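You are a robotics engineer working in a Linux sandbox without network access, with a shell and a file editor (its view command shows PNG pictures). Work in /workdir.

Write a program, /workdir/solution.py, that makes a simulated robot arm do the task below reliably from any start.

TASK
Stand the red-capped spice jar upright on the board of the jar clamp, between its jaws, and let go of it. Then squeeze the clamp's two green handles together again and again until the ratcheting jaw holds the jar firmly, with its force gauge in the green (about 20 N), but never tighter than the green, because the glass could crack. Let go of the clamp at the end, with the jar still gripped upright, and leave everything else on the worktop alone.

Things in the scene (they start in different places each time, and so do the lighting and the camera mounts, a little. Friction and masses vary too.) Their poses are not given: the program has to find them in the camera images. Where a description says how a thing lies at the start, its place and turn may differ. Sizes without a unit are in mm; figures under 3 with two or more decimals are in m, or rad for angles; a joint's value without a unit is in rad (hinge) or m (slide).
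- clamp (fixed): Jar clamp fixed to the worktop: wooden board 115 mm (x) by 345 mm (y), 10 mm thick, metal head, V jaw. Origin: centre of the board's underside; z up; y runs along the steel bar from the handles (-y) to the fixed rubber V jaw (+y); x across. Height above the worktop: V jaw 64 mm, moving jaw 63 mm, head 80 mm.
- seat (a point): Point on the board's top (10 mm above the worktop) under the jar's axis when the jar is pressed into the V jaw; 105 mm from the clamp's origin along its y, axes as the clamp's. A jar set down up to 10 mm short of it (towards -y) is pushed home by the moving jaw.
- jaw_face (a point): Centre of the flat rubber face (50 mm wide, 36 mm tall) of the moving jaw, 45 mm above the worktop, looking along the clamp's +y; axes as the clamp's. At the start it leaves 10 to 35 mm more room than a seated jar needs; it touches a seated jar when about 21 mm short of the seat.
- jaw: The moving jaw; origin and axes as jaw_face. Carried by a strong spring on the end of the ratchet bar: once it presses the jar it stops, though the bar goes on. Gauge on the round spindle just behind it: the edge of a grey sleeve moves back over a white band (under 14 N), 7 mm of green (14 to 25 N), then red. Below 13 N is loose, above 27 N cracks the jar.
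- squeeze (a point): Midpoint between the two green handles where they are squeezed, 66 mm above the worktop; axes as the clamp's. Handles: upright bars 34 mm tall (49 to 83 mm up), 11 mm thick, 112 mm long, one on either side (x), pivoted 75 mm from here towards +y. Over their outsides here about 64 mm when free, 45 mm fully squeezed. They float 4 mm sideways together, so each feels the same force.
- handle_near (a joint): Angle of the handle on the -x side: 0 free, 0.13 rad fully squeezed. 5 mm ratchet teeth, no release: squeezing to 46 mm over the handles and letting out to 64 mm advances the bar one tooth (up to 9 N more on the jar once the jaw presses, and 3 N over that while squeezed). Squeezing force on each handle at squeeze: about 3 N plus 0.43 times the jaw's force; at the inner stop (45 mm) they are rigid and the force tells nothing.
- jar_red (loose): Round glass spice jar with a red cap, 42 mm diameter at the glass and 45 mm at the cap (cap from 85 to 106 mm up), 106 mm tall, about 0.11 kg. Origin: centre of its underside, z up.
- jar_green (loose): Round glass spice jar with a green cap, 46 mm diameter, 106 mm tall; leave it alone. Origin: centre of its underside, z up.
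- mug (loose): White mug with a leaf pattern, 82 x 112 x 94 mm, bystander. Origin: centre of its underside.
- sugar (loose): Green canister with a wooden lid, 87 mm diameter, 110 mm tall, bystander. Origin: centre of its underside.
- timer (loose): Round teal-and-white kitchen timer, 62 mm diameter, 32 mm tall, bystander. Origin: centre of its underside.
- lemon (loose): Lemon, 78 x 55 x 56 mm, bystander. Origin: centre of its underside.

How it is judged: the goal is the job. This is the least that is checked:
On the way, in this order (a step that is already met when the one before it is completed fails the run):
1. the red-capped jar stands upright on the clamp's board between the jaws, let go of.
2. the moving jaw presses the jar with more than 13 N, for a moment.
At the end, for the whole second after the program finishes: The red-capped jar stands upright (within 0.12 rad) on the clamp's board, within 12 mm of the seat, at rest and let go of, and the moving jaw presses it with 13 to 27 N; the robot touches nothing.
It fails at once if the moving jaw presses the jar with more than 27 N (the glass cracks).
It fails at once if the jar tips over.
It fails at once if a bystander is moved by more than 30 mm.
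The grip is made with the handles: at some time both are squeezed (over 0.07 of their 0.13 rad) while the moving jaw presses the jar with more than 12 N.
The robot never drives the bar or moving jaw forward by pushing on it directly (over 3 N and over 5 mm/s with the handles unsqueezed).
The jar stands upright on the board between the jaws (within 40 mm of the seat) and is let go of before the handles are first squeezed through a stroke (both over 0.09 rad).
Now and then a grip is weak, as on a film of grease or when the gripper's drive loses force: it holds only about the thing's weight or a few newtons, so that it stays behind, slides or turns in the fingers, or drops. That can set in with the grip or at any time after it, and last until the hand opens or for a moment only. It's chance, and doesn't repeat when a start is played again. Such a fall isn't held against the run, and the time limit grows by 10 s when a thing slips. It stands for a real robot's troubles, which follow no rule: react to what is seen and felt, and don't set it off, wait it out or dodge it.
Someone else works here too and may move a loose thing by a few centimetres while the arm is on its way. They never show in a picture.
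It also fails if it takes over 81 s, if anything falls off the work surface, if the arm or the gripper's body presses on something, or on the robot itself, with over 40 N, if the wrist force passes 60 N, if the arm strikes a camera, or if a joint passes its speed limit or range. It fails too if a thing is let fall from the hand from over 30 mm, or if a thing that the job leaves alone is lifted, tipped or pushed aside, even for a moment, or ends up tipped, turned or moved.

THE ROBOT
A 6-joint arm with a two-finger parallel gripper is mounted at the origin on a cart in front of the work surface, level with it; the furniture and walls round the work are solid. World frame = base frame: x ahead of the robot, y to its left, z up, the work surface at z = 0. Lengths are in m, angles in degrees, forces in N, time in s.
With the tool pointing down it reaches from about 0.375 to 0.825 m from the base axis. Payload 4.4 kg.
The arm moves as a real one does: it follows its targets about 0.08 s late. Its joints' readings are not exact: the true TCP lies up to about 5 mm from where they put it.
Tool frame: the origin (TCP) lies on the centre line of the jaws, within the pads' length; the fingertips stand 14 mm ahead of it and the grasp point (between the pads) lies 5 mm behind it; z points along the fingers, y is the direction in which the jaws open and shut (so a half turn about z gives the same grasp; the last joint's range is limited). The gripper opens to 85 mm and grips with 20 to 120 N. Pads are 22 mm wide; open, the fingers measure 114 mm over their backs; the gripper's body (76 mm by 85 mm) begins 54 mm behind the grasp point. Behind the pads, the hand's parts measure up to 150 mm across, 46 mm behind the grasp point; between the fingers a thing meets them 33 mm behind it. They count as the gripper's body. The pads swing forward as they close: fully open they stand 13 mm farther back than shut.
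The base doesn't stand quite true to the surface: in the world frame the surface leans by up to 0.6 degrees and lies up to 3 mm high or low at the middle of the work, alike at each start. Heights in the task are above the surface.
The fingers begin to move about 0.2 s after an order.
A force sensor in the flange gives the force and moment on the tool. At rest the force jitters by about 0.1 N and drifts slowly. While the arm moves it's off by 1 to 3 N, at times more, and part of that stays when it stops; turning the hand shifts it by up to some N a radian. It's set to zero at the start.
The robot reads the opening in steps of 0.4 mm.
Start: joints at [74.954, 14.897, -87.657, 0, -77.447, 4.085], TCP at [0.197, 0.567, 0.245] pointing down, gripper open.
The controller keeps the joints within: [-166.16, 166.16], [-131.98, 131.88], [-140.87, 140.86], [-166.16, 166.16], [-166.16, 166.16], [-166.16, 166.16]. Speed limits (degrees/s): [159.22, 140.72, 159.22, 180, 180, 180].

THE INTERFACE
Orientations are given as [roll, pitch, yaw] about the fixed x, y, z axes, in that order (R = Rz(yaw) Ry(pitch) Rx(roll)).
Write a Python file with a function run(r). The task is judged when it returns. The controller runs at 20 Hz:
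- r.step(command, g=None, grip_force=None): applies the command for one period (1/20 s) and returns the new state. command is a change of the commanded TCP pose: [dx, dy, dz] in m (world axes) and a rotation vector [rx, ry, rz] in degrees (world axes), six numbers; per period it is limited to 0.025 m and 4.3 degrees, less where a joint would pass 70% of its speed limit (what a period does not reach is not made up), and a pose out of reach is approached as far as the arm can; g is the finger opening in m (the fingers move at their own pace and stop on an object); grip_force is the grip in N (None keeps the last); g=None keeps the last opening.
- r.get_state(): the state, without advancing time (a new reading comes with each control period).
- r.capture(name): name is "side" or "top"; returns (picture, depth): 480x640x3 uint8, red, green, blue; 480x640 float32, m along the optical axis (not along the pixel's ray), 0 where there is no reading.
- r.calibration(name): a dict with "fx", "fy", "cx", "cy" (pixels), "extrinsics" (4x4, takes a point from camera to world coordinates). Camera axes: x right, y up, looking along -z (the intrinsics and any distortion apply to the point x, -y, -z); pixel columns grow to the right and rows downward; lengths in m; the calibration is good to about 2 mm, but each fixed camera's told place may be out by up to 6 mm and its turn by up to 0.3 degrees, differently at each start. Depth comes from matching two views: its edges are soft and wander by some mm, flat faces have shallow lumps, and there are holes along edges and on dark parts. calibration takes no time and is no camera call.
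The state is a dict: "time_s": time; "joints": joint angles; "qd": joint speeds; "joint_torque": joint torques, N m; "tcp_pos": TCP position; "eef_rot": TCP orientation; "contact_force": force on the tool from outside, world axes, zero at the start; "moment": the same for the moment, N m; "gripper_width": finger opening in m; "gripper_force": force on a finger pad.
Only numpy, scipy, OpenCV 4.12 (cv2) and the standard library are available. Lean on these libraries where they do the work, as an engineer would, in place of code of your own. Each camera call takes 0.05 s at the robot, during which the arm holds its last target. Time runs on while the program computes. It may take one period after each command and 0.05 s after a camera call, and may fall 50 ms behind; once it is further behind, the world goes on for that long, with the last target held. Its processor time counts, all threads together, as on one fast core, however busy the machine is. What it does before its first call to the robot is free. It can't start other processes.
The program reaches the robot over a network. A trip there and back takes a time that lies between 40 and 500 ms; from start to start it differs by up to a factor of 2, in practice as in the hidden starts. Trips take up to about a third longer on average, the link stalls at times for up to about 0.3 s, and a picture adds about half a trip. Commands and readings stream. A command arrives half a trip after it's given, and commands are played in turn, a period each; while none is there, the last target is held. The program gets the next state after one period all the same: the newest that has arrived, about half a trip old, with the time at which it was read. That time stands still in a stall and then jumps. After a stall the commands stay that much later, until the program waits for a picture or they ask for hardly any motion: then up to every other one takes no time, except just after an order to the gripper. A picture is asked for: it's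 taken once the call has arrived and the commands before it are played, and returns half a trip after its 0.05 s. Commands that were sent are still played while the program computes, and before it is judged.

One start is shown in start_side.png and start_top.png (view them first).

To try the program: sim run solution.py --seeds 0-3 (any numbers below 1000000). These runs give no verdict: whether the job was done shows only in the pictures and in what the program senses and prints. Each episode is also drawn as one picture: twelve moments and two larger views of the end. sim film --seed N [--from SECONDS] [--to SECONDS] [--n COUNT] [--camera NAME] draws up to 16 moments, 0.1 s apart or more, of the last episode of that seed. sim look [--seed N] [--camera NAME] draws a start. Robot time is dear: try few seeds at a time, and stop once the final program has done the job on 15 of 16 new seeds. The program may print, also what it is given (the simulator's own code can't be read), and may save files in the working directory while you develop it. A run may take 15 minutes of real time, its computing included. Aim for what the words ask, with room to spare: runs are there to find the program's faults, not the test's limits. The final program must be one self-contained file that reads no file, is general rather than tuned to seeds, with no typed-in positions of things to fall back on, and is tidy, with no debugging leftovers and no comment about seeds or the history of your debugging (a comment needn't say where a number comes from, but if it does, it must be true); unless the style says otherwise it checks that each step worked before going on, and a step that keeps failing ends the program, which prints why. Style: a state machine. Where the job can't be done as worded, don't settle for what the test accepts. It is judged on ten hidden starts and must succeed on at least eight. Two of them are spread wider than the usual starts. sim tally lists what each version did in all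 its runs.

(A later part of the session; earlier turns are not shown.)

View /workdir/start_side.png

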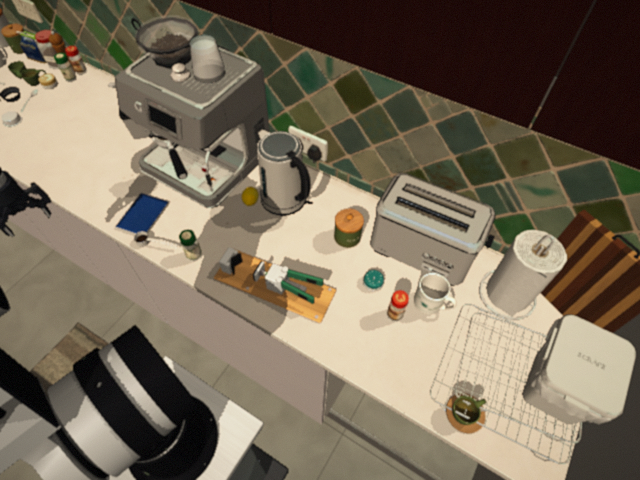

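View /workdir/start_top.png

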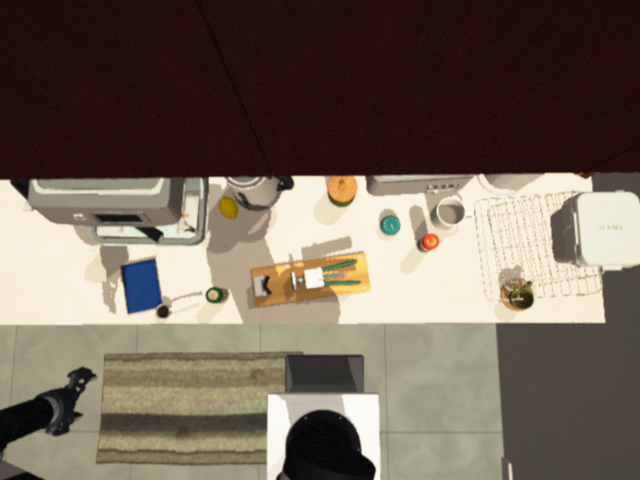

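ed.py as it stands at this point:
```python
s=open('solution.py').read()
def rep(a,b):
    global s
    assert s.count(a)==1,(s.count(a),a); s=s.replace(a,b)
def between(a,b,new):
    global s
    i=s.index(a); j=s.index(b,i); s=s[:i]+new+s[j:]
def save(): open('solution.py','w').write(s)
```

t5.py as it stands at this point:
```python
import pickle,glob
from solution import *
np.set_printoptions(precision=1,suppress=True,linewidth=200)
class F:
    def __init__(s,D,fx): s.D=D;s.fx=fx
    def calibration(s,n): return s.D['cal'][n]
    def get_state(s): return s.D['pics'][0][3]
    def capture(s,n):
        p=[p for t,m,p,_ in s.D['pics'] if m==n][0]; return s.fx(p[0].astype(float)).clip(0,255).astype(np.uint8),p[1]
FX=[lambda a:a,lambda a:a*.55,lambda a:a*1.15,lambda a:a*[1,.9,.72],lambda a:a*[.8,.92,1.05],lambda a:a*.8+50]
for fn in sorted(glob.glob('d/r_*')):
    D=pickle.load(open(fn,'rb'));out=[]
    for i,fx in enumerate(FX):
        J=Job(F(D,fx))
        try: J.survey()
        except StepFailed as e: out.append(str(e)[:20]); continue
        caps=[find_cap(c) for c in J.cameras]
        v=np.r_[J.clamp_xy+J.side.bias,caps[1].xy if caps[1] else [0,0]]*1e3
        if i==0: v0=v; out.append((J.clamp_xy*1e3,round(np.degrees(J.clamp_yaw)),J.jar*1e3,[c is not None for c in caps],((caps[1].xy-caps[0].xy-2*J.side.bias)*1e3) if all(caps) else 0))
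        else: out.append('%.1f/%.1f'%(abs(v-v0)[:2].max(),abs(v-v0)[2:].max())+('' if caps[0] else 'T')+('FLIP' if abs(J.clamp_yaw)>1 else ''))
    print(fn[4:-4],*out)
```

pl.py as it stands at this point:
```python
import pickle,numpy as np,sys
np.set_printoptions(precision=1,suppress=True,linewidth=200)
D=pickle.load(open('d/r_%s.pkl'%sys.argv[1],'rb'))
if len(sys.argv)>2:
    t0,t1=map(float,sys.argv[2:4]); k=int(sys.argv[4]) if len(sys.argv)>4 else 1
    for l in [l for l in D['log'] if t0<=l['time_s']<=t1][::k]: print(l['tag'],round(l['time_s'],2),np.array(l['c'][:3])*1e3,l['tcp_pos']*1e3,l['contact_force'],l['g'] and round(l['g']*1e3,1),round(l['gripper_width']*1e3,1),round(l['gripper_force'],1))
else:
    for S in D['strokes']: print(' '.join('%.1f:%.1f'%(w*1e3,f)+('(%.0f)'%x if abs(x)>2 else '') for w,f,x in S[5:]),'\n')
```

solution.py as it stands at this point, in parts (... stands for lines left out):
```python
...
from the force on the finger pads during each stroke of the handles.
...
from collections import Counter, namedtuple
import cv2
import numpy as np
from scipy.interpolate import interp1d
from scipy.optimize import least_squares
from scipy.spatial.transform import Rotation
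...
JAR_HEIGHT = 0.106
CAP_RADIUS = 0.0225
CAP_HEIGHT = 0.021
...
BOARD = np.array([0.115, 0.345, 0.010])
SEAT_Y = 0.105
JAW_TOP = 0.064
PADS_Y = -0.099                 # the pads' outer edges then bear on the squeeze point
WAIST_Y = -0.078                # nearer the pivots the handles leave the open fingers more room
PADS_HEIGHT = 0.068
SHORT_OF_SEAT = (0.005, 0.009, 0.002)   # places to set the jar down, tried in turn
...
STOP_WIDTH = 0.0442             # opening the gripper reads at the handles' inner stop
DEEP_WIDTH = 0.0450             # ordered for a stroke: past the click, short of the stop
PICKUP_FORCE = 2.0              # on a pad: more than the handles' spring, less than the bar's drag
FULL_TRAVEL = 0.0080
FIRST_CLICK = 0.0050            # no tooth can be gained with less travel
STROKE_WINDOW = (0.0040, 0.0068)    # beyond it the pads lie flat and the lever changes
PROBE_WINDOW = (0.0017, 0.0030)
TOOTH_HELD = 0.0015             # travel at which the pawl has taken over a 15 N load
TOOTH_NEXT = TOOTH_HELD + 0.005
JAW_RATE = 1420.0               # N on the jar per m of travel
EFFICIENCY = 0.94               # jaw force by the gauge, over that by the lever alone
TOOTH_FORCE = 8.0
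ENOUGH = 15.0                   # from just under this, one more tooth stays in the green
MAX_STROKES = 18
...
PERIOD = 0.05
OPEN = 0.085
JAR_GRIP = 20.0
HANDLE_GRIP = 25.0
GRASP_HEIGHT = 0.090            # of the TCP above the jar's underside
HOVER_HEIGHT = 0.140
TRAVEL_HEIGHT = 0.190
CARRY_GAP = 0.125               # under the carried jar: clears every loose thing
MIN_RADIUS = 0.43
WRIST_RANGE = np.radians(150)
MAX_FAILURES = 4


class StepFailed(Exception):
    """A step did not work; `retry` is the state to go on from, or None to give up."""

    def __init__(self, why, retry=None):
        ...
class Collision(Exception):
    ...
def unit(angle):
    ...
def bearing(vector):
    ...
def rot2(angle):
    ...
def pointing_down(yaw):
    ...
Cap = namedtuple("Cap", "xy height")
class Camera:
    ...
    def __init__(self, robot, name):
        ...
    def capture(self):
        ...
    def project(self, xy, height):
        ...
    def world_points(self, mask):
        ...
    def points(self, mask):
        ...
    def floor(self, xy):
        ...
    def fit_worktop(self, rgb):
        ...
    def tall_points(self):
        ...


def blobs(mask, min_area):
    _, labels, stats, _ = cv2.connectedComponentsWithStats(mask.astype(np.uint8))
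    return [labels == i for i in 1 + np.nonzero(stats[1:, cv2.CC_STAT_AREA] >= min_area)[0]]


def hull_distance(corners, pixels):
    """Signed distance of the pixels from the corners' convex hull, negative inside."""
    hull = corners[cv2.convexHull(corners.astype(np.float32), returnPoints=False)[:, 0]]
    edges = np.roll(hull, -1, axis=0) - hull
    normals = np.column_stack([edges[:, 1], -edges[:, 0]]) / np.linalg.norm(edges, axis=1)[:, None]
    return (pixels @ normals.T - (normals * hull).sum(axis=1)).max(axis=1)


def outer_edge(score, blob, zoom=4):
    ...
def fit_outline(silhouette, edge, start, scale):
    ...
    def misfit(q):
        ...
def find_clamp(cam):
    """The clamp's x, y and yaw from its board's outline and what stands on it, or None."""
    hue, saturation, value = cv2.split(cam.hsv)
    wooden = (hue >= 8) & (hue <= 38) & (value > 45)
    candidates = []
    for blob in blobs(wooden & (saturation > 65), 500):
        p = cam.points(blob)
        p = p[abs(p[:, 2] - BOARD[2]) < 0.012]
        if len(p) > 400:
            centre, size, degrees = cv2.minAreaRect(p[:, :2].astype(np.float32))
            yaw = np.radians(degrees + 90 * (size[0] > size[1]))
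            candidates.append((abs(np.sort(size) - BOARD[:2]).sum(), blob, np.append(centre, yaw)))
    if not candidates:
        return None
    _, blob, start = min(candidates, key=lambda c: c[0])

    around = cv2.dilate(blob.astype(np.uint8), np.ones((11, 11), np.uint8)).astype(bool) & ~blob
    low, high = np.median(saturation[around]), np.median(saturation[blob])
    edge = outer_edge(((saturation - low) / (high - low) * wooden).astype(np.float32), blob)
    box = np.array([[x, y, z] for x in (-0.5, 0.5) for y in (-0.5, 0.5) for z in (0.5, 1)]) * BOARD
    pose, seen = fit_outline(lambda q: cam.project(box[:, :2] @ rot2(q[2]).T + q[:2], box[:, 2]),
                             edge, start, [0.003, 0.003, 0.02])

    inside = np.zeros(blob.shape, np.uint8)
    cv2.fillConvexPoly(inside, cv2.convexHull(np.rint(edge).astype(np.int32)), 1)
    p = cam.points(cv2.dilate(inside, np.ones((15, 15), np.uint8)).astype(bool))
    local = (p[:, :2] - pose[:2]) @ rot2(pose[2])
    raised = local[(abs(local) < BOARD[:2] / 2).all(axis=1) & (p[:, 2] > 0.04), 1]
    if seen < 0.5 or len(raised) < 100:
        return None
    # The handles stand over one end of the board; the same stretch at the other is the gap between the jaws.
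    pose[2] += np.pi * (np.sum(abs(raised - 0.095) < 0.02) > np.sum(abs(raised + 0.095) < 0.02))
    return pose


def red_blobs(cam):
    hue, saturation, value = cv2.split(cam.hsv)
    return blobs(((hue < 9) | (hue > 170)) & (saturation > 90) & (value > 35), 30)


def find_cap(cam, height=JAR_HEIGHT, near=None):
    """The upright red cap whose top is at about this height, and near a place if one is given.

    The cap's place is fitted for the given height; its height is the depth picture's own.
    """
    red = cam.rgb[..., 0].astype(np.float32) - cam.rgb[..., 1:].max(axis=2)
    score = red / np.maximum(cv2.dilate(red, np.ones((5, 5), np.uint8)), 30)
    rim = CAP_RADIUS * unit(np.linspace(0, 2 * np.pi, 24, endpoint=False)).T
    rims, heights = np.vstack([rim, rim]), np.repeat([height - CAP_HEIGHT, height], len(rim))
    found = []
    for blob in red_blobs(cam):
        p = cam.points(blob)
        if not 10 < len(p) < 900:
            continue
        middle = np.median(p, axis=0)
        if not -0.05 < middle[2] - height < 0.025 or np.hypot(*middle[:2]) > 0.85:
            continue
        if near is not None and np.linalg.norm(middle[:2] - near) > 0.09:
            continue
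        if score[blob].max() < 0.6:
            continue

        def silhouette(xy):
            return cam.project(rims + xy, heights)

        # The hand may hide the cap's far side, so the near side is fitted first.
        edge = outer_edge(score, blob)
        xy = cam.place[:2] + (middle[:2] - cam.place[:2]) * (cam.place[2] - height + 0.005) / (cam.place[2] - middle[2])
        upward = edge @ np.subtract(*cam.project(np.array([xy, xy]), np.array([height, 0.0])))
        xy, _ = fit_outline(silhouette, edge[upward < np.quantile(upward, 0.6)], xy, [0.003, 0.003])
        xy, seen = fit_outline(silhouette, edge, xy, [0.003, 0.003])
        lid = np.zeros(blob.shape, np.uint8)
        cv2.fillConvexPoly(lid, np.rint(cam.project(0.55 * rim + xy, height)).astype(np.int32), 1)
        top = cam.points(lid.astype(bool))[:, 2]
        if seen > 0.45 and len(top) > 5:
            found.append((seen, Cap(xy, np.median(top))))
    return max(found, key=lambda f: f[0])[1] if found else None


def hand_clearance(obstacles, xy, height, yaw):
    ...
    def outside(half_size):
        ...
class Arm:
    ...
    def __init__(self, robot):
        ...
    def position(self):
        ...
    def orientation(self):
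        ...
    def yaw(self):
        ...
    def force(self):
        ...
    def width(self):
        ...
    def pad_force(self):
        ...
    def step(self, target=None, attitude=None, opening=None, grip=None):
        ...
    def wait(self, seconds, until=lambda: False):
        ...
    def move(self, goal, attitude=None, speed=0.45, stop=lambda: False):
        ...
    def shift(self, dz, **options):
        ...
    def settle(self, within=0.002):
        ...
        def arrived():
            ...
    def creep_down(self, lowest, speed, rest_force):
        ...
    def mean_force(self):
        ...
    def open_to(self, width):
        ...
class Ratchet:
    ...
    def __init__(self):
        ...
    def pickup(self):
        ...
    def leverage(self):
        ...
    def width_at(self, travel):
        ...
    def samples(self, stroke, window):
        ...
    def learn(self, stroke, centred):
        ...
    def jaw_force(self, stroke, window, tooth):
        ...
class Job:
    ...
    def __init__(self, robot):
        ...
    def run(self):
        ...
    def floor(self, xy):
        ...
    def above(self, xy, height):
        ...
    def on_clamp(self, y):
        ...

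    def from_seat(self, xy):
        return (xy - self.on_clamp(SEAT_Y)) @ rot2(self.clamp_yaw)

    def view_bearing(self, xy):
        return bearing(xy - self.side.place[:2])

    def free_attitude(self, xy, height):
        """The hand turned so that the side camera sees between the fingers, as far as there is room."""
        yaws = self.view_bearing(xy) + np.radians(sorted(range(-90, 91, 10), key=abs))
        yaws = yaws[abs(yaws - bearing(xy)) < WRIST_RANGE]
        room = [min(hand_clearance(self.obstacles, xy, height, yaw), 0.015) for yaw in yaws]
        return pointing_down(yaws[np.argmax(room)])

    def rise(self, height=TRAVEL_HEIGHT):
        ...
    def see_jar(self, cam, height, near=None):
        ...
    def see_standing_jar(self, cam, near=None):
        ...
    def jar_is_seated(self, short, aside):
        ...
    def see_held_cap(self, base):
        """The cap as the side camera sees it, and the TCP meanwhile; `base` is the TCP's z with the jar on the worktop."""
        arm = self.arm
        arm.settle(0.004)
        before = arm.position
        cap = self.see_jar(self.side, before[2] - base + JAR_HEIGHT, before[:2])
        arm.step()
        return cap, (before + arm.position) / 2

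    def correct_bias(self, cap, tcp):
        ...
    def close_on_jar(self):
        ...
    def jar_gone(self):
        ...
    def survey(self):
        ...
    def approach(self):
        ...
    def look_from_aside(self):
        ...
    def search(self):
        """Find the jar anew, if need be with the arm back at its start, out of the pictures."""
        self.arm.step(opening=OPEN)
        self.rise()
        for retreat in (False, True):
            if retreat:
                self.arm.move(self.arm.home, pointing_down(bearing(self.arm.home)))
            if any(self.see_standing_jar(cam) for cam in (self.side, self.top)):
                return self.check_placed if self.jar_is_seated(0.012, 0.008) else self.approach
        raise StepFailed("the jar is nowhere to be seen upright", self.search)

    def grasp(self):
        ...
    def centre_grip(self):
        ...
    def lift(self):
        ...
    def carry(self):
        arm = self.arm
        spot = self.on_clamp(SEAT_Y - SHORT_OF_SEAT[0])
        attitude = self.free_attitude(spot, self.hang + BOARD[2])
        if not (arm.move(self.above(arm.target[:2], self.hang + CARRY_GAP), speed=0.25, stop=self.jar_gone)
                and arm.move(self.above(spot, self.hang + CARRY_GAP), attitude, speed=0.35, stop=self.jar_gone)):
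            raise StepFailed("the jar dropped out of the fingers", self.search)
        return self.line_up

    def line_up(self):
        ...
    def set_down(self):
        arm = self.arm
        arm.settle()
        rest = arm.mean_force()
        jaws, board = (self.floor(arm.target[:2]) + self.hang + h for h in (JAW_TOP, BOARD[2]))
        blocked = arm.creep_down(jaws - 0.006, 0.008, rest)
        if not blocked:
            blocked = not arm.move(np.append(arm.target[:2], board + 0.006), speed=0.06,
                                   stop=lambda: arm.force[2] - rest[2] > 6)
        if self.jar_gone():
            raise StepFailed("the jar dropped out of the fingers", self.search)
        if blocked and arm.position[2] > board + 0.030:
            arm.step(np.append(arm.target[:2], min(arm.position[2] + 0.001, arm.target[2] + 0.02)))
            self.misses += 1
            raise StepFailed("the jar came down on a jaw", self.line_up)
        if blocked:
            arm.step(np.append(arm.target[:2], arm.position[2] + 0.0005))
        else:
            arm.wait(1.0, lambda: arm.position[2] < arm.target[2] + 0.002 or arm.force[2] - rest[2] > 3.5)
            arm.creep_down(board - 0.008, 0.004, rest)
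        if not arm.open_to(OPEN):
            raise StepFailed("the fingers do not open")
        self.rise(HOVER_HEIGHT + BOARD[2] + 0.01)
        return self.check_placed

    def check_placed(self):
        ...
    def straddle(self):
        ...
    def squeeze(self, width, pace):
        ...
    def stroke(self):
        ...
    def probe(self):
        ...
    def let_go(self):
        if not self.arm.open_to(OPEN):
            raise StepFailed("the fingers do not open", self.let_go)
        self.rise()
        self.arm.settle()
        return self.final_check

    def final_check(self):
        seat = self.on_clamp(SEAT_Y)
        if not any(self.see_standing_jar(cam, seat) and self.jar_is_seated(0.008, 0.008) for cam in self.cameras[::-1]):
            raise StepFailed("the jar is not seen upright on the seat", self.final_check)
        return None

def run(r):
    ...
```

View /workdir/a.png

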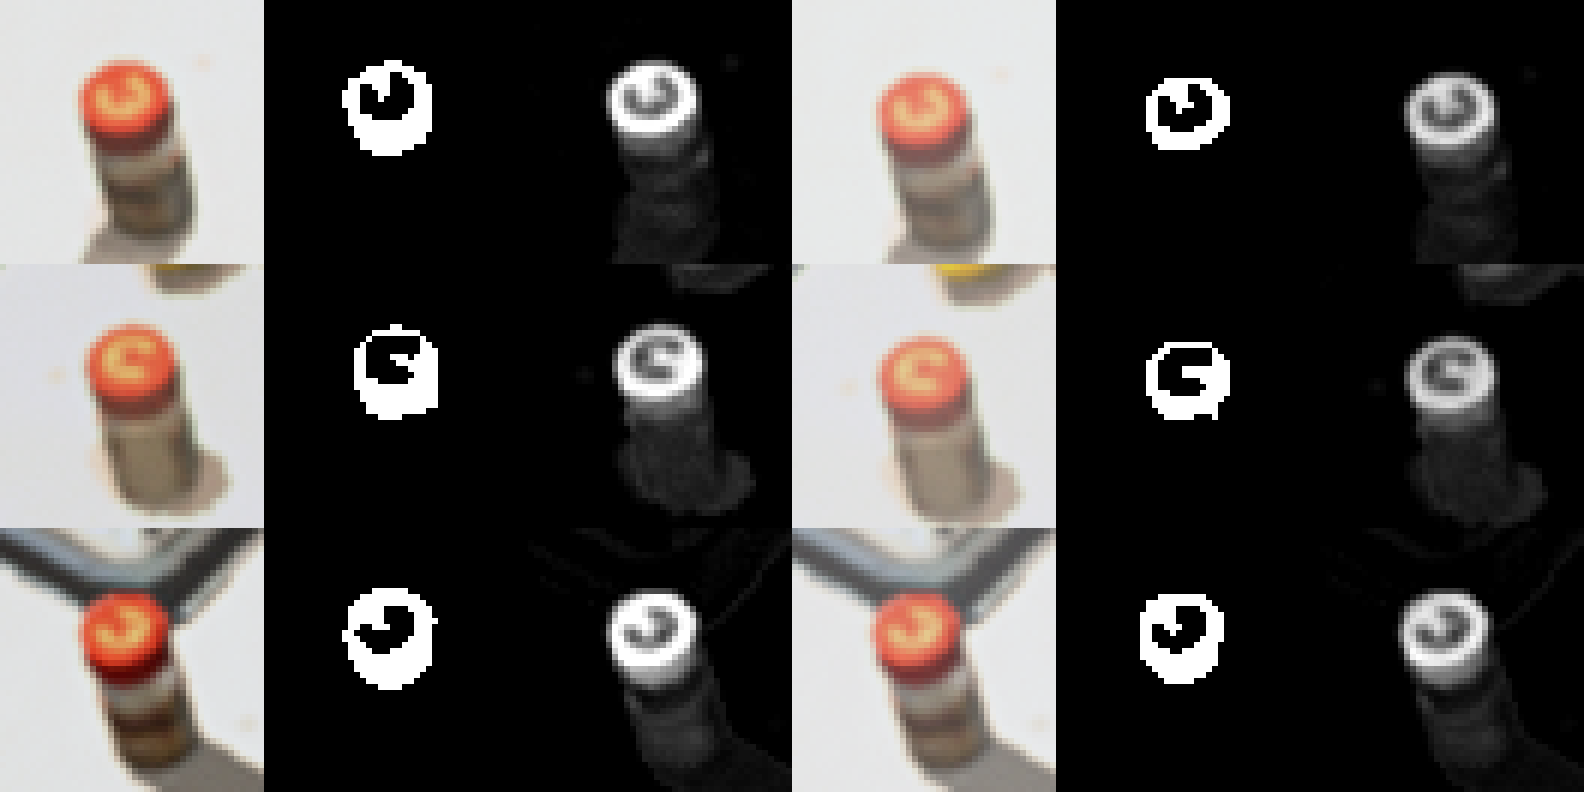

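```bash
cd /workdir; cp solution.py old.py; python3 - <<'E'
from ed import *
rep("(saturation > 90) & (value > 35)","(saturation > 70) & (value > 35)")
rep("    score = red / np.maximum(cv2.dilate(red, np.ones((5, 5), np.uint8)), 30)\n","    contrast = red / np.maximum(cv2.dilate(red, np.ones((5, 5), np.uint8)), 30)\n    purity = red / (cam.rgb[..., 0] + np.float32(25))       # alike in sun and shade\n")
rep("        if score[blob].max() < 0.6:\n            continue\n","        cap_purity = np.quantile(purity[blob], 0.7)\n        if cap_purity < 0.2:\n            continue\n")
rep("edge = outer_edge(score, blob)\n        xy =","edge = outer_edge(np.maximum(contrast, purity / cap_purity), blob)\n        xy =")
save()
E
python3 t5.py | sed 's/array//g'; cat > t7.py <<'E'
import pickle,glob,old,solution,numpy as np
class F:
    def __init__(s,D,fx): s.D=D;s.fx=fx
    def calibration(s,n): return s.D['cal'][n]
    def capture(s,n): return s.fx(s.p[0].astype(float)).clip(0,255).astype(np.uint8),s.p[1]
for fn in sorted(glob.glob('d/r_*')):
    D=pickle.load(open(fn,'rb'));out=[]
    V=[(old,lambda a:a),(solution,lambda a:a),(solution,lambda a:a*.85+35),(solution,lambda a:a*.6)]
    C=[(m,m.Camera(F(D,fx),'side')) for m,fx in V]
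    for tag,n,p,st in D['pics']:
        if n!='side':continue
        h={'lift':.122,'line_up':.205,'check_placed':.116,'final_check':.116}.get(tag,.106);r=[]
        for m,c in C:
            c.robot.p=p;c.capture();r.append(m.find_cap(c,h))
        out.append(tag[:2]+':'+'/'.join('%.0f'%(1e3*np.linalg.norm(x.xy-r[1].xy)) if x and r[1] else 'X' for x in (r[0],r[2],r[3])))
    print(fn[4:-4],*out)
E
python3 t7.py
```

```text
4007_82 (([591.8, -48.2]), 10, ([490. , 248.1]), [True, True], ([-0.5,  1.9])) 0.0/0.5 0.3/0.3 0.1/0.1 0.0/0.1 0.1/0.6
4019_194 (([491.5, -20.1]), 10, ([551.3, 197. ]), [True, True], ([1.6, 3.3])) 0.0/0.1 0.2/0.1 0.0/0.1 0.0/0.0 0.0/0.1
4032_130 (([461., -89.]), -7, ([526.3, 293.1]), [True, True], ([-0.1,  3.9])) 0.0/0.2 0.3/0.9 0.0/0.2 0.0/0.2 0.0/0.4
4038_114 (([485.6, 103.4]), -16, ([ 422.5, -388.9]), [True, True], ([ 2.1, -7.4])) 0.0/0.1 0.7/0.6 0.1/0.0 0.0/0.0 0.2/0.2
4078_53 (([456.7, -38.6]), -11, ([ 439.6, -271.8]), [True, True], ([ 2.5, -2. ])) 0.0/0.1 0.3/0.3 0.1/0.0 0.0/0.0 0.1/0.4
4109_-57 (([ 527.7, -114.9]), -4, ([512.4, 334.6]), [True, True], ([3.7, 3.8])) 0.1/0.0 0.3/0.2 0.0/0.1 0.1/0.0 0.1/0.2
4128_71 (([533.8,  73.7]), -14, ([547.4, 322.8]), [True, True], ([2.9, 4.1])) 0.1/0.1 1.1/0.2 0.1/0.1 0.1/0.1 0.5/0.2
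4158_93 (([538.9,  -9.6]), -4, ([396.5, 325.9]), [True, True], ([-0.1,  0.3])) 0.0/0.0 0.2/0.4 0.0/0.1 0.0/0.0 0.1/0.1
4263_145 (([570.9,  74.8]), -2, ([ 446.2, -281. ]), [True, True], ([0.4, 0.8])) 0.1/0.1 0.4/0.5 0.1/0.0 0.1/0.0 0.1/0.3
4266_252 (([477.6, -36. ]), -17, ([505.4, 240.5]), [True, True], ([ 0.2, -0.4])) 0.0/0.1 0.3/0.2 0.0/0.2 0.0/0.1 0.1/0.2
4267_-11 (([516.5,  85.6]), -8, ([ 427.7, -178.8]), [True, True], ([ 1.5, -1.2])) 0.0/0.2 0.4/0.3 0.0/0.0 0.0/0.0 0.1/0.3
4276_234 (([518.8, 117. ]), -9, ([ 436.9, -392.9]), [True, True], ([1.8, 2.5])) 0.0/0.3 0.3/0.4 0.0/0.1 0.0/0.1 0.0/0.6
4280_66 (([ 604.4, -103.1]), 8, ([ 424. , -419.6]), [True, True], ([0.6, 2.6])) 0.0/0.1 0.4/0.3 0.1/0.0 0.1/0.0 0.1/0.4
4285_127 (([592.2, -67.9]), -14, ([ 515.9, -396.7]), [True, True], ([ 3.7, -0.9])) 0.0/0.2 0.2/0.2 0.0/0.0 0.0/0.0 0.0/0.4
4007_82 su:0/0/0 ap:0/0/0 ap:0/0/0 gr:0/0/0 ce:1/0/0 ce:0/0/0 li:0/0/0 li:1/0/0 ch:0/0/0 fi:0/0/0
4019_194 su:0/0/0 ap:0/0/0 ap:0/0/0 gr:1/0/0 li:0/0/0 li:0/1/0 ch:1/0/0 fi:0/0/0
4032_130 su:2/0/0 ap:2/0/0 gr:2/0/0 ce:2/0/0 ce:2/0/0 li:1/0/0 li:1/0/0 ch:2/0/0 fi:2/1/0
4038_114 su:1/0/0 ap:1/0/0 gr:1/0/0 ce:1/0/0 ce:0/0/0 li:0/0/0 li:0/0/0 ch:1/0/0 fi:1/0/0
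4078_53 su:2/0/0 ap:1/0/0 gr:1/0/0 ce:1/0/0 ce:2/0/0 li:2/0/0 li:0/0/0 ch:1/0/0 fi:1/0/0
4109_-57 su:0/0/0 ap:0/0/0 gr:0/0/0 li:0/0/0 li:0/0/0 ch:0/0/0 fi:1/0/0
4128_71 su:0/0/0 ap:0/0/0 ap:0/0/0 gr:1/0/0 ce:0/0/0 ce:1/0/0 li:1/0/0 li:0/0/0 ch:0/0/0 fi:1/0/0
4158_93 su:0/0/0 su:0/0/0 su:0/0/0 su:0/0/0
4263_145 su:2/0/0 ap:0/0/0 gr:0/0/0 ce:0/0/0 ce:1/0/0 li:1/0/0 li:0/0/0 ch:1/0/0 fi:1/0/0
4266_252 su:0/0/0 ap:0/0/0 gr:0/0/0 ce:0/0/0 ce:0/0/0 li:0/0/0 li:0/0/0 ch:0/0/0 fi:1/0/0
4267_-11 su:1/0/0 ap:1/0/0 ap:1/0/0 gr:0/0/0 ce:0/0/0 ce:0/0/0 li:0/0/0 li:0/0/0 ch:1/0/0 fi:1/0/0
4276_234 su:1/0/0 ap:0/1/0 gr:0/1/1 ce:0/1/1 ce:0/0/0 li:0/1/1 li:0/0/0 ch:0/0/0 fi:1/0/0
4280_66 su:1/0/0 ap:1/0/0 ap:0/0/0 gr:0/0/0 li:0/0/0 li:0/0/0 ch:0/0/0 fi:1/0/0
4285_127 su:2/0/0 ap:1/0/0 gr:1/0/0 ce:0/1/0 ce:1/1/1 li:1/1/1 li:1/0/0 ch:1/0/0 fi:1/0/0
```

```bash
cd /workdir; python3 - <<'E'
from ed import *
between("    edge = outer_edge(((saturation","    local = (p[:, :2] - pose",'''    score = ((saturation - low) / (high - low) * wooden).astype(np.float32)
    box = np.array([[x, y, z] for x in (-0.5, 0.5) for y in (-0.5, 0.5) for z in (0.5, 1)]) * BOARD

    def silhouette(pose):
        return cam.project(box[:, :2] @ rot2(pose[2]).T + pose[:2], box[:, 2])

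    # A shrinking margin sheds yellow or brown things that touch the board in the picture.
    for margin in (6, 3, 1):
        pose, seen = fit_outline(silhouette, outer_edge(score, blob & filled(silhouette(pose), blob.shape, margin)),
                                 pose, [0.003, 0.003, 0.02])

    p = cam.points(filled(silhouette(pose), blob.shape, 7))
''')
rep("    _, blob, start = min(","    _, blob, pose = min(")
between("    for blob in blobs(wooden &","    if not candidates",'''    low_lying = np.zeros(hue.shape, bool)
    coloured = wooden & (saturation > 65) & (cam.depth > 0)
    low_lying[coloured] = abs(cam.points(coloured)[:, 2] - BOARD[2]) < 0.012
    for blob in blobs(wooden & (saturation > 65), 500):
        p = cam.points(cv2.morphologyEx((blob & low_lying).astype(np.uint8), cv2.MORPH_OPEN, np.ones((2, 2))) > 0)
        if len(p) > 400:
            centre, size, degrees = cv2.minAreaRect(p[:, :2].astype(np.float32))
            yaw = np.radians(degrees + 90 * (size[0] > size[1]))
            candidates.append((abs(np.sort(size) - BOARD[:2]).sum(), blob, np.append(centre, yaw)))
''')
between("    low_lying = np.zeros","        if len(p) > 400:",'''    for blob in blobs(wooden & (saturation > 65), 500):
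        p = cam.points(blob)
        p = p[abs(p[:, 2] - BOARD[2]) < 0.012]
''')
rep("def hull_distance(",'''def filled(corners, shape, margin=0):
    """Mask of the corners' convex hull, grown by a margin in pixels."""
    mask = cv2.fillConvexPoly(np.zeros(shape, np.uint8), cv2.convexHull(np.rint(corners).astype(np.int32)), 1)
    return cv2.dilate(mask, np.ones((2 * margin + 1,) * 2, np.uint8)) > 0


def hull_distance(''')
between("        lid = np.zeros","        if seen > 0.45",'''        top = cam.points(filled(cam.project(0.55 * rim + xy, height), blob.shape))[:, 2]
''')
rep("def free_attitude(self, xy, height):","def free_attitude(self, xy, height, most=90):")
rep("range(-90, 91, 10)","range(-most, most + 1, 10)")
rep("self.free_attitude(spot, self.hang + BOARD[2])","self.free_attitude(spot, self.hang + BOARD[2], CLEAR_VIEW)")
rep("WRIST_RANGE =","CLEAR_VIEW = 30                 # degrees the hand may turn before a finger hides the held cap\nWRIST_RANGE =")
rep("        before = arm.position\n","        before = arm.position\n        if abs(np.degrees(arm.yaw - self.view_bearing(before[:2]))) > CLEAR_VIEW + 5:\n            return None, before\n")
save()
E
python3 t5.py | sed 's/array//g' | cut -c1-140; cat > t8.py <<'E'
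import pickle,glob
from solution import *
class F:
    def __init__(s,D): s.D=D
    def calibration(s,n): return s.D['cal'][n]
    def capture(s,n): return s.p
for fn in sorted(glob.glob('d/r_*'))[:5]:
    D=pickle.load(open(fn,'rb'));out=[]
    for n in('top','side'):
        f=F(D);f.p=P=[p for t,m,p,_ in D['pics'] if m==n][0];c=Camera(f,n);c.capture();q=find_clamp(c)
        for l in([.085,.15],[0,.2],[-.08,-.1],[.07,-.19]):
            u=tuple(c.project((q[:2]+rot2(q[2])@l)[None],.0)[0].astype(int));im,d=P[0].copy(),P[1].copy()
            m=cv2.circle(np.zeros(d.shape,np.float32),u,12,1,-1);im[m>0]=(240,215,20);d=np.where(d>0,d-.05*cv2.GaussianBlur(m,(0,0),2),0).astype(np.float32)
            f.p=im,d;c.capture();r=find_clamp(c);out.append(None if r is None else round(float(1e3*np.linalg.norm(r[:2]-q[:2])),1))
    print(out)
D=pickle.load(open('d/r_4280_66.pkl','rb'));f=F(D);c=Camera(f,'top')
for t,n,p,st in D['pics']:
    if n=='top':
        f.p=p;c.capture();w=c.world_points(np.ones((480,640),bool));k=np.linalg.norm(w[:,:2]-st['tcp_pos'][:2],axis=1)<.09
        if t=='truth':print(st['tcp_pos'],np.quantile(w[k,2],.99))
E
python3 t8.py
cat > inj.py <<'E'

def tweak(J):
    R=J.arm.robot; real=R.step; st={'n':0,'done':False}; mode=MODES[round(1e4*R.calibration('top')['extrinsics'][0,3])]; print('MODE',mode)
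    def step(c,g=None,f=None):
        if mode=='behind' and not st['done'] and R.tag=='lift':
            st['n']+=1
            if g==OPEN: st['done']=True; return real(c,g,f)
            return dict(real(c,.048,f),gripper_width=.0438,gripper_force=20.)
        if mode=='drop' and not st['done'] and R.tag=='carry':
            st['n']+=1
            if st['n']==24: g=.05
            if st['n']==32: g=.025; st['done']=True
        if mode=='weakhandles' and R.tag in('stroke','probe') and g is not None:
            if J.strokes in(2,): g=max(g,.058)
            if J.strokes in(4,6): g=max(g,.0505)
        return real(c,g,f)
    R.step=step
    if mode.startswith('yaw'):
        a=int(mode[3:]); J.free_attitude=lambda xy,h,most=90: pointing_down(J.view_bearing(xy)+np.radians(np.clip(a,-most,most)))
    if mode=='jaw':
        global SHORT_OF_SEAT; SHORT_OF_SEAT=(-.008,.005,.005)
    if mode!='weakhandles': J.straddle=lambda:None; J.jaw_force=0
MODES={4266:'weakhandles',4263:'behind',4128:'yaw70',4280:'yaw-30',4285:'drop',4032:'jaw'}
E
cat solution.py hook.py inj.py > dev2.py; sim run dev2.py --seeds 0-5 | grep -v drawn
```

```text
4007_82 (([591.8, -48.2]), 10, ([490. , 248.1]), [True, True], ([-0.5,  1.9])) 0.0/0.5 0.3/0.3 0.1/0.1 0.0/0.1 0.1/0.6
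4019_194 (([491.5, -20.1]), 10, ([551.3, 197. ]), [True, True], ([1.6, 3.3])) 0.0/0.1 0.2/0.1 0.0/0.1 0.0/0.0 0.0/0.1
4032_130 (([461., -89.]), -7, ([526.3, 293.1]), [True, True], ([-0.1,  3.9])) 0.0/0.2 0.3/0.9 0.0/0.2 0.0/0.2 0.0/0.4
4038_114 (([485.6, 103.4]), -16, ([ 422.5, -388.9]), [True, True], ([ 2.1, -7.4])) 0.0/0.1 0.7/0.6 0.1/0.0 0.0/0.0 0.2/0.2
4078_53 (([456.7, -38.6]), -11, ([ 439.6, -271.8]), [True, True], ([ 2.5, -2. ])) 0.0/0.1 0.3/0.3 0.1/0.0 0.0/0.0 0.1/0.4
4109_-57 (([ 527.7, -114.9]), -4, ([512.4, 334.6]), [True, True], ([3.7, 3.8])) 0.1/0.0 0.3/0.2 0.0/0.1 0.1/0.0 0.1/0.2
4128_71 (([533.8,  73.7]), -14, ([547.4, 322.8]), [True, True], ([2.9, 4.1])) 0.1/0.1 1.1/0.2 0.1/0.1 0.1/0.1 0.5/0.2
4158_93 (([538.9,  -9.6]), -4, ([396.5, 325.9]), [True, True], ([-0.1,  0.3])) 0.0/0.0 0.2/0.4 0.0/0.1 0.0/0.0 0.1/0.1
4263_145 (([570.9,  74.8]), -2, ([ 446.2, -281. ]), [True, True], ([0.4, 0.8])) 0.1/0.1 0.4/0.5 0.1/0.0 0.1/0.0 0.1/0.3
4266_252 (([477.6, -36. ]), -17, ([505.4, 240.5]), [True, True], ([ 0.2, -0.4])) 0.0/0.1 0.3/0.2 0.0/0.2 0.0/0.1 0.1/0.2
4267_-11 (([516.5,  85.6]), -8, ([ 427.7, -178.8]), [True, True], ([ 1.5, -1.2])) 0.0/0.2 0.4/0.3 0.0/0.0 0.0/0.0 0.1/0.3
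4276_234 (([518.8, 117. ]), -9, ([ 436.9, -392.9]), [True, True], ([1.8, 2.5])) 0.0/0.3 0.3/0.4 0.0/0.1 0.0/0.1 0.0/0.6
4280_66 (([ 604.4, -103.1]), 8, ([ 424. , -419.6]), [True, True], ([0.6, 2.6])) 0.0/0.1 0.4/0.3 0.1/0.0 0.1/0.0 0.1/0.4
4285_127 (([592.2, -67.9]), -14, ([ 515.9, -396.7]), [True, True], ([ 3.7, -0.9])) 0.0/0.2 0.2/0.2 0.0/0.0 0.0/0.0 0.0/0.4
[0.6, 1.0, 0.1, 0.6, 0.4, 0.6, None, 9.1]
[0.0, 0.3, 0.1, 0.3, 0.4, 0.2, None, None]
[0.2, 0.7, 0.1, 0.6, 0.2, 0.4, None, 0.5]
[0.3, 0.0, 0.1, 0.7, 0.7, 0.2, None, 0.4]
[0.2, 0.9, 0.2, 0.7, 0.2, 0.2, None, 0.5]
[ 0.34859037 -0.35845492  0.22081723] 0.6279052181664251
seed 0: ran (59.16 s, 0.5 s of it while the program computed)
  peaks (forces smoothed over 0.04 s; joint_speed as a share of its limit): {'wrist_N': 32.98, 'joint_speed': 0.43}
  printed:
    MODE weakhandles
    stroke: the handles did not close; trying again.
    Done: the jaw holds the jar with about 19.9 N after 7 strokes.
    end 55.3
    survey@0.0 approach@0.0 grasp@3.2 centre_grip@6.5 lift@9.3 carry@10.7 line_up@13.0 set_down@15.6 check_placed@21.7 straddle@21.7 stroke@27.6 probe@45.5 stroke@48.0 probe@50.5 let_go@53.0 final_check@55.3
    [('appro', [-0.4, -0.0, -1.0]), ('grasp', [1.9, -1.6, 4.0]), ('centr', [-1.6, 2.7, -2.5]), ('centr', [-1.0, 0.5, 0.6]), ('lift', [-3.8, 0.6, 0.5]), ('line_', [-8.1, -2.8, -1.8]), ('check', [5.7, 2.9, 5.2]), ('check', [0.9, -1.6]), ('final', [5.9, 64.6, 198.7]), ('final', [1.1, -0.3])] widths [43.8, 44.2]
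    F [(1.2, 0.6), (1.1, 0.4), (4.6, 0.1), (12.9, -0.6), (18.7, -1.3), (12.5, -0.7), (20.4, -0.6), (19.3, 1.6)] idle 3.1110438087489456 pickup [0.0639 0.0637 0.0642]
    {'grasp': 7, 'centre_grip': 11, 'lift': 11, 'line_up': 7, 'set_down': 33, 'stroke': 29, 'probe': 27, 'let_go': 25}
    log 4266_252
seed 1: ran (35.88 s, 0.38 s of it while the program computed)
  peaks (forces smoothed over 0.04 s; joint_speed as a share of its limit): {'wrist_N': 20.96, 'joint_speed': 0.37}
  printed:
    MODE behind
    lift: the grip is weak (20 N, the jar slid 21 mm); trying again.
    Done: the jaw holds the jar with about 0.0 N after 0 strokes.
    survey@0.0 approach@0.0 grasp@4.9 centre_grip@8.1 lift@11.5 approach@13.7 grasp@14.7 lift@17.9 carry@19.3 line_up@22.8 set_down@24.9 check_placed@34.0
    [('appro', [0.1, -0.0, 0.3]), ('grasp', [8.7, -2.3, 5.9]), ('centr', [4.0, -0.3, -6.1]), ('centr', [11.0, -0.9, 0.2]), ('lift', [-15.3, -9.8, -1.1]), ('appro', [0.1, -0.9, 0.9]), ('grasp', [5.9, -1.6, -0.8]), ('lift', [3.0, -1.7, -0.0]), ('line_', [3.7, 0.1, -0.2]), ('check', [8.4, 2.3, 1.9]), ('check', [-1.9, -7.0])] widths [43.8]
    F [] idle 3.6 pickup []
    {'approach': 9, 'grasp': 8, 'centre_grip': 7, 'lift': 7, 'carry': 8, 'set_down': 23}
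    log 4263_145
seed 2: stopped at 2.62 s: the arm or the gripper's body pressed on something with over 40 N (gripper body on espresso_machine_c14) (2.62 s, 0.24 s of it while the program computed)
  peaks (forces smoothed over 0.04 s; joint_speed as a share of its limit): {'wrist_N': 45.63, 'joint_speed': 0.48}; upsets: ['jar_red was moved 19 mm at 2.2 s']
  printed:
    MODE yaw70
    survey@0.0 approach@0.0
    [] widths []
    F [] idle 3.6 pickup []
    {}
seed 3: ran (32.08 s, 0.75 s of it while the program computed)
  peaks (forces smoothed over 0.04 s; joint_speed as a share of its limit): {'wrist_N': 11.69, 'joint_speed': 0.37}; upsets: ['jar_red was moved 25 mm at 3.8 s']
  printed:
    MODE yaw-30
    centre_grip: the jar is not seen between the fingers; trying again.
    Done: the jaw holds the jar with about 0.0 N after 0 strokes.
    survey@0.0 approach@0.0 grasp@6.8 centre_grip@9.9 approach@11.5 grasp@12.9 lift@16.2 carry@17.5 line_up@20.8 set_down@22.9 check_placed@30.2
    [('appro', [-1.5, -11.9, 24.2]), ('appro', [-1.7, 0.4, -1.2]), ('grasp', [47.4, 0.7, 3.4]), ('centr', [22.4, -2.7, -2.1]), ('appro', [0.5, 0.8, -0.9]), ('grasp', [12.7, -1.7, 1.0]), ('lift', [16.5, -1.5, 0.7]), ('line_', [-4.3, -5.5, -1.8]), ('check', [3.7, 0.9, 1.7]), ('check', [2.2, -6.5])] widths [43.8]
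    F [] idle 3.6 pickup []
    {'carry': 7, 'set_down': 11}
    log 4280_66
seed 4: ran (26.52 s, 0.75 s of it while the program computed)
  peaks (forces smoothed over 0.04 s; joint_speed as a share of its limit): {'wrist_N': 4.8, 'joint_speed': 0.38}
  printed:
    MODE drop
    carry: the jar dropped out of the fingers; trying again.
    search: the jar is nowhere to be seen upright; trying again.
    search: the jar is nowhere to be seen upright; trying again.
    search: the jar is nowhere to be seen upright; trying again.
    Stopped in search: the jar is nowhere to be seen upright.
    survey@0.0 approach@0.0 grasp@5.6 centre_grip@8.7 lift@11.8 carry@13.0 search@15.1
    [('appro', [0.1, 2.9, -1.1]), ('grasp', [2.3, -1.9, 4.6]), ('centr', [1.3, -1.9, -2.7]), ('centr', [1.6, -1.4, 0.2]), ('lift', [0.9, -0.5, -0.3]), ('searc', None), ('searc', None), ('searc', None), ('searc', None), ('searc', None), ('searc', None), ('searc', None), ('searc', None), ('searc', None), ('searc', None), ('searc', None), ('searc', None), ('searc', None), ('searc', None), ('searc', None), ('searc', None)] widths [29.3, 36.6, 43.8, 44.2, 49.1, 49.9]
    F [] idle 3.6 pickup []
    {'approach': 8, 'grasp': 7, 'centre_grip': 9, 'lift': 9, 'carry': 8}
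    log 4285_127
seed 5: ran (28.22 s, 0.37 s of it while the program computed)
  peaks (forces smoothed over 0.04 s; joint_speed as a share of its limit): {'wrist_N': 17.77, 'joint_speed': 0.26}
  printed:
    MODE jaw
    set_down: the jar came down on a jaw; trying again.
    Done: the jaw holds the jar with about 0.0 N after 0 strokes.
    survey@0.0 approach@0.0 grasp@3.0 centre_grip@5.7 lift@8.4 carry@9.6 line_up@12.2 set_down@14.5 line_up@17.2 set_down@19.5 check_placed@26.6
    [('appro', [-2.6, -0.0, 5.2]), ('grasp', [1.4, -3.5, 4.8]), ('centr', [-3.9, 2.1, -1.1]), ('centr', [-1.6, -0.2, -0.1]), ('lift', [-3.5, -0.1, -0.2]), ('line_', [3.4, 1.6, 0.6]), ('line_', [1.2, 1.1, 0.7]), ('check', [8.5, 2.6, 4.2]), ('check', [-1.3, -4.6])] widths [43.8]
    F [] idle 3.6 pickup []
    {'line_up': 8, 'set_down': 18}
    log 4032_130
6 run
```

```bash
cd /workdir; python3 pl.py 4266_252 9.3 13.5 3; python3 pl.py 4266_252 18.5 21 3; ls -t pics | head -6; cat > t9.py <<'E'
import pickle,glob,solution as S
from solution import *
class F:
    def __init__(s,D): s.D=D
    def calibration(s,n): return s.D['cal'][n]
    def capture(s,n): return s.p
of=S.fit_outline
def fo(sil,edge,st,sc):
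    o=of(sil,edge,st,sc); print(st.round(3),o[0].round(4),o[1],len(edge)); return o
D=pickle.load(open('d/r_4019_194.pkl','rb'));n='side'
f=F(D);f.p=P=[p for t,m,p,_ in D['pics'] if m==n][0];c=Camera(f,n);c.capture();S.fit_outline=fo;q=find_clamp(c)
for l in([-.08,-.1],[.07,-.19]):
    u=tuple(c.project((q[:2]+rot2(q[2])@l)[None],.0)[0].astype(int));im,d=P[0].copy(),P[1].copy()
    m=cv2.circle(np.zeros(d.shape,np.float32),u,12,1,-1);im[m>0]=(240,215,20);d=np.where(d>0,d-.05*cv2.GaussianBlur(m,(0,0),2),0).astype(np.float32)
    f.p=im,d;c.capture();print(find_clamp(c))
E
python3 t9.py; cp pics/$(ls -t pics | grep _4.png | head -1) a.png
```

View /workdir/a.png

```text
centre_grip 9.32 [0. 0. 0.] [508.7 237.8  89.5] [ 2.1 -1.6 10.7] 25.0 43.8 19.4
lift 9.45 [0.  0.  1.3] [508.7 237.8  89.5] [ 2.2 -1.7 10.5] 25.0 43.8 19.4
lift 9.63 [0.  0.  2.7] [508.7 237.9  89.5] [ 2.2 -1.6 10.6] 25.0 43.8 19.4
lift 9.78 [0.  0.  1.3] [508.9 238.   89.9] [ 3.4 -1.2 -1.7] 25.0 43.8 20.6
lift 9.93 [0. 0. 0.] [506.7 236.8  93.6] [ 2.1 -1.  -2.4] 25.0 43.8 20.6
lift 10.05 [0. 0. 0.] [508.  237.5 101.4] [ 2.8  0.1 -1.9] 25.0 43.8 20.6
lift 10.24 [0. 0. 0.] [510.  238.6 108.4] [ 3.1 -1.5 -1.5] 25.0 43.8 20.6
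carry 10.78 [0.  0.  0.8] [509.5 238.4 107.5] [ 2.6 -1.7 -1.3] 25.0 43.8 20.6
carry 10.9 [0. 0. 5.] [509.2 238.1 106.6] [ 3.3 -1.  -1.2] 25.0 43.8 20.6
carry 11.08 [0. 0. 9.] [507.8 237.4 106.2] [ 3.3 -1.5 -2.5] 25.0 43.8 20.6
carry 11.2 [ 0.   0.  10.2] [503.9 235.2 108.5] [ 2.  -0.4 -3.8] 25.0 43.8 20.6
carry 11.38 [0.  0.  7.9] [505.  235.9 136.8] [ 2.6 -2.5 -1.9] 25.0 43.8 20.6
carry 11.52 [0.  0.  3.4] [507.8 237.4 168. ] [ 2.9 -1.7 -2.5] 25.0 44.2 10.3
carry 11.68 [0.  0.  0.1] [508.8 238.  198.7] [ 2.9 -2.6 -0.5] 25.0 43.8 25.9
carry 11.83 [ 0.  -1.6  0. ] [509.9 238.6 215.4] [ 2.8 -1.5 -1.4] 25.0 43.8 25.9
carry 11.97 [ 0.  -5.8  0. ] [509.5 238.  216.9] [ 3.6 -1.  -2. ] 25.0 43.8 25.9
carry 12.13 [  0.  -10.1   0. ] [509.6 237.7 216.9] [ 3.2 -0.7 -2.3] 25.0 43.8 25.9
carry 12.27 [  0.1 -12.6   0. ] [509.9 228.3 215.5] [ 2.5  0.9 -2. ] 25.0 43.8 25.9
carry 12.44 [  0.1 -12.6   0. ] [507.  193.7 213.5] [ 1.8  0.5 -0.9] 25.0 43.8 25.9
carry 12.53 [  0.  -10.1   0. ] [506.6 171.3 215. ] [ 3.2  2.  -0.7] 25.0 43.8 25.9
carry 12.72 [ 0.  -5.8  0. ] [506.9 121.7 217.4] [ 3.8 -2.  -0.7] 25.0 43.8 25.9
carry 12.88 [ 0.  -1.6  0. ] [506.9  86.  217.6] [ 3.2 -1.4 -1.1] 25.0 43.8 25.9
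line_up 13.02 [ 0.   0.  -0.2] [507.6  66.  217.3] [ 5.2 -4.  -2.2] 25.0 43.8 25.9
line_up 13.13 [ 0.  0. -4.] [508.6  58.1 216.8] [ 4.1 -2.5 -0.9] 25.0 43.8 25.9
line_up 13.32 [ 0.  0. -4.] [509.4  57.  216.7] [ 4.  -2.6 -1.4] 25.0 43.8 25.9
line_up 13.47 [ 0.   0.  -0.2] [511.5  57.5 213.4] [ 3.6 -1.8  0. ] 25.0 43.8 26.0
set_down 18.57 [ 0.   0.  -0.4] [511.2  59.5 150.6] [ 4.4 -2.1 -0.5] 25.0 43.8 26.0
set_down 18.73 [0. 0. 0.] [511.2  59.5 149.6] [ 4.1 -2.  -1.3] 25.0 43.8 26.0
set_down 18.86 [ 0.   0.  -0.3] [511.2  59.5 149. ] [ 4.5 -1.8 -1.2] 25.0 43.8 26.0
set_down 19.02 [ 0.   0.  -1.2] [511.1  59.4 148.5] [ 4.8 -2.8 -1.3] 25.0 43.8 26.0
set_down 19.17 [ 0.   0.  -2.2] [511.6  59.6 148.5] [ 4.7 -2.2 -1.1] 25.0 43.8 26.0
set_down 19.29 [ 0.   0.  -2.8] [511.9  59.6 146.6] [ 3.8 -2.3 -1.5] 25.0 43.8 26.0
set_down 19.48 [ 0.   0.  -2.9] [511.3  59.5 139.3] [ 4.1 -2.1 -1.3] 25.0 43.8 26.0
set_down 19.57 [ 0.   0.  -2.4] [511.2  59.5 133.8] [ 5.2 -2.  -0.7] 25.0 43.8 26.0
set_down 19.74 [ 0.   0.  -1.6] [510.9  59.4 123.8] [ 3.7 -2.1 -1. ] 25.0 43.8 26.0
set_down 19.9 [ 0.   0.  -0.6] [510.7  59.4 115.2] [ 3.6 -2.4 -1. ] 25.0 43.8 26.0
set_down 20.04 [ 0.  0. -0.] [510.7  59.4 109.7] [ 4.  -1.8 -1. ] 25.0 43.8 26.0
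set_down 20.2 [0.  0.  1.8] [511.1  59.5 107.1] [ 1.4  1.7 30.7] 25.0 43.8 28.7
set_down 20.35 [0. 0. 0.] [511.3  59.5 107.2] [-0.5  1.7 32.1] 85.0 43.8 28.9
set_down 20.48 [0. 0. 0.] [511.2  59.5 107.1] [-0.8  1.6 32.4] 85.0 43.8 28.9
set_down 20.68 [0. 0. 0.] [511.1  59.4 106.9] [ 3.9 -2.4 -1. ] 85.0 47.2 0.0
set_down 20.82 [0. 0. 0.] [511.2  59.4 107. ] [ 4.5 -1.8  0.3] 85.0 67.4 0.0
set_down 20.94 [0. 0. 0.] [511.3  59.1 107.1] [ 4.1 -2.1 -0. ] 85.0 83.8 0.0
film_38_5.png
film_38_4.png
film_38_3.png
film_38_2.png
film_38_1.png
film_38_0.png
[ 0.492 -0.023  0.174] [ 0.4915 -0.024   0.1703] 0.75 414
[ 0.492 -0.024  0.17 ] [ 0.4915 -0.024   0.1703] 0.75 414
[ 0.492 -0.024  0.17 ] [ 0.4915 -0.024   0.1703] 0.75 414
[ 0.461 -0.028  0.174] [ 0.4905 -0.0243  0.1646] 0.4166666666666667 251
[ 0.49  -0.024  0.165] [ 0.4912 -0.024   0.1685] 0.4583333333333333 276
[ 0.491 -0.024  0.168] [ 0.4912 -0.024   0.1686] 0.4583333333333333 288
None
[ 0.515 -0.042  0.166] [ 0.3799 -0.052   0.1705] 0.4166666666666667 346
[ 0.38  -0.052  0.17 ] [ 0.3786 -0.043   0.1709] 0.4166666666666667 472
[ 0.379 -0.043  0.171] [ 0.3794 -0.0466  0.1714] 0.4166666666666667 467
None
```

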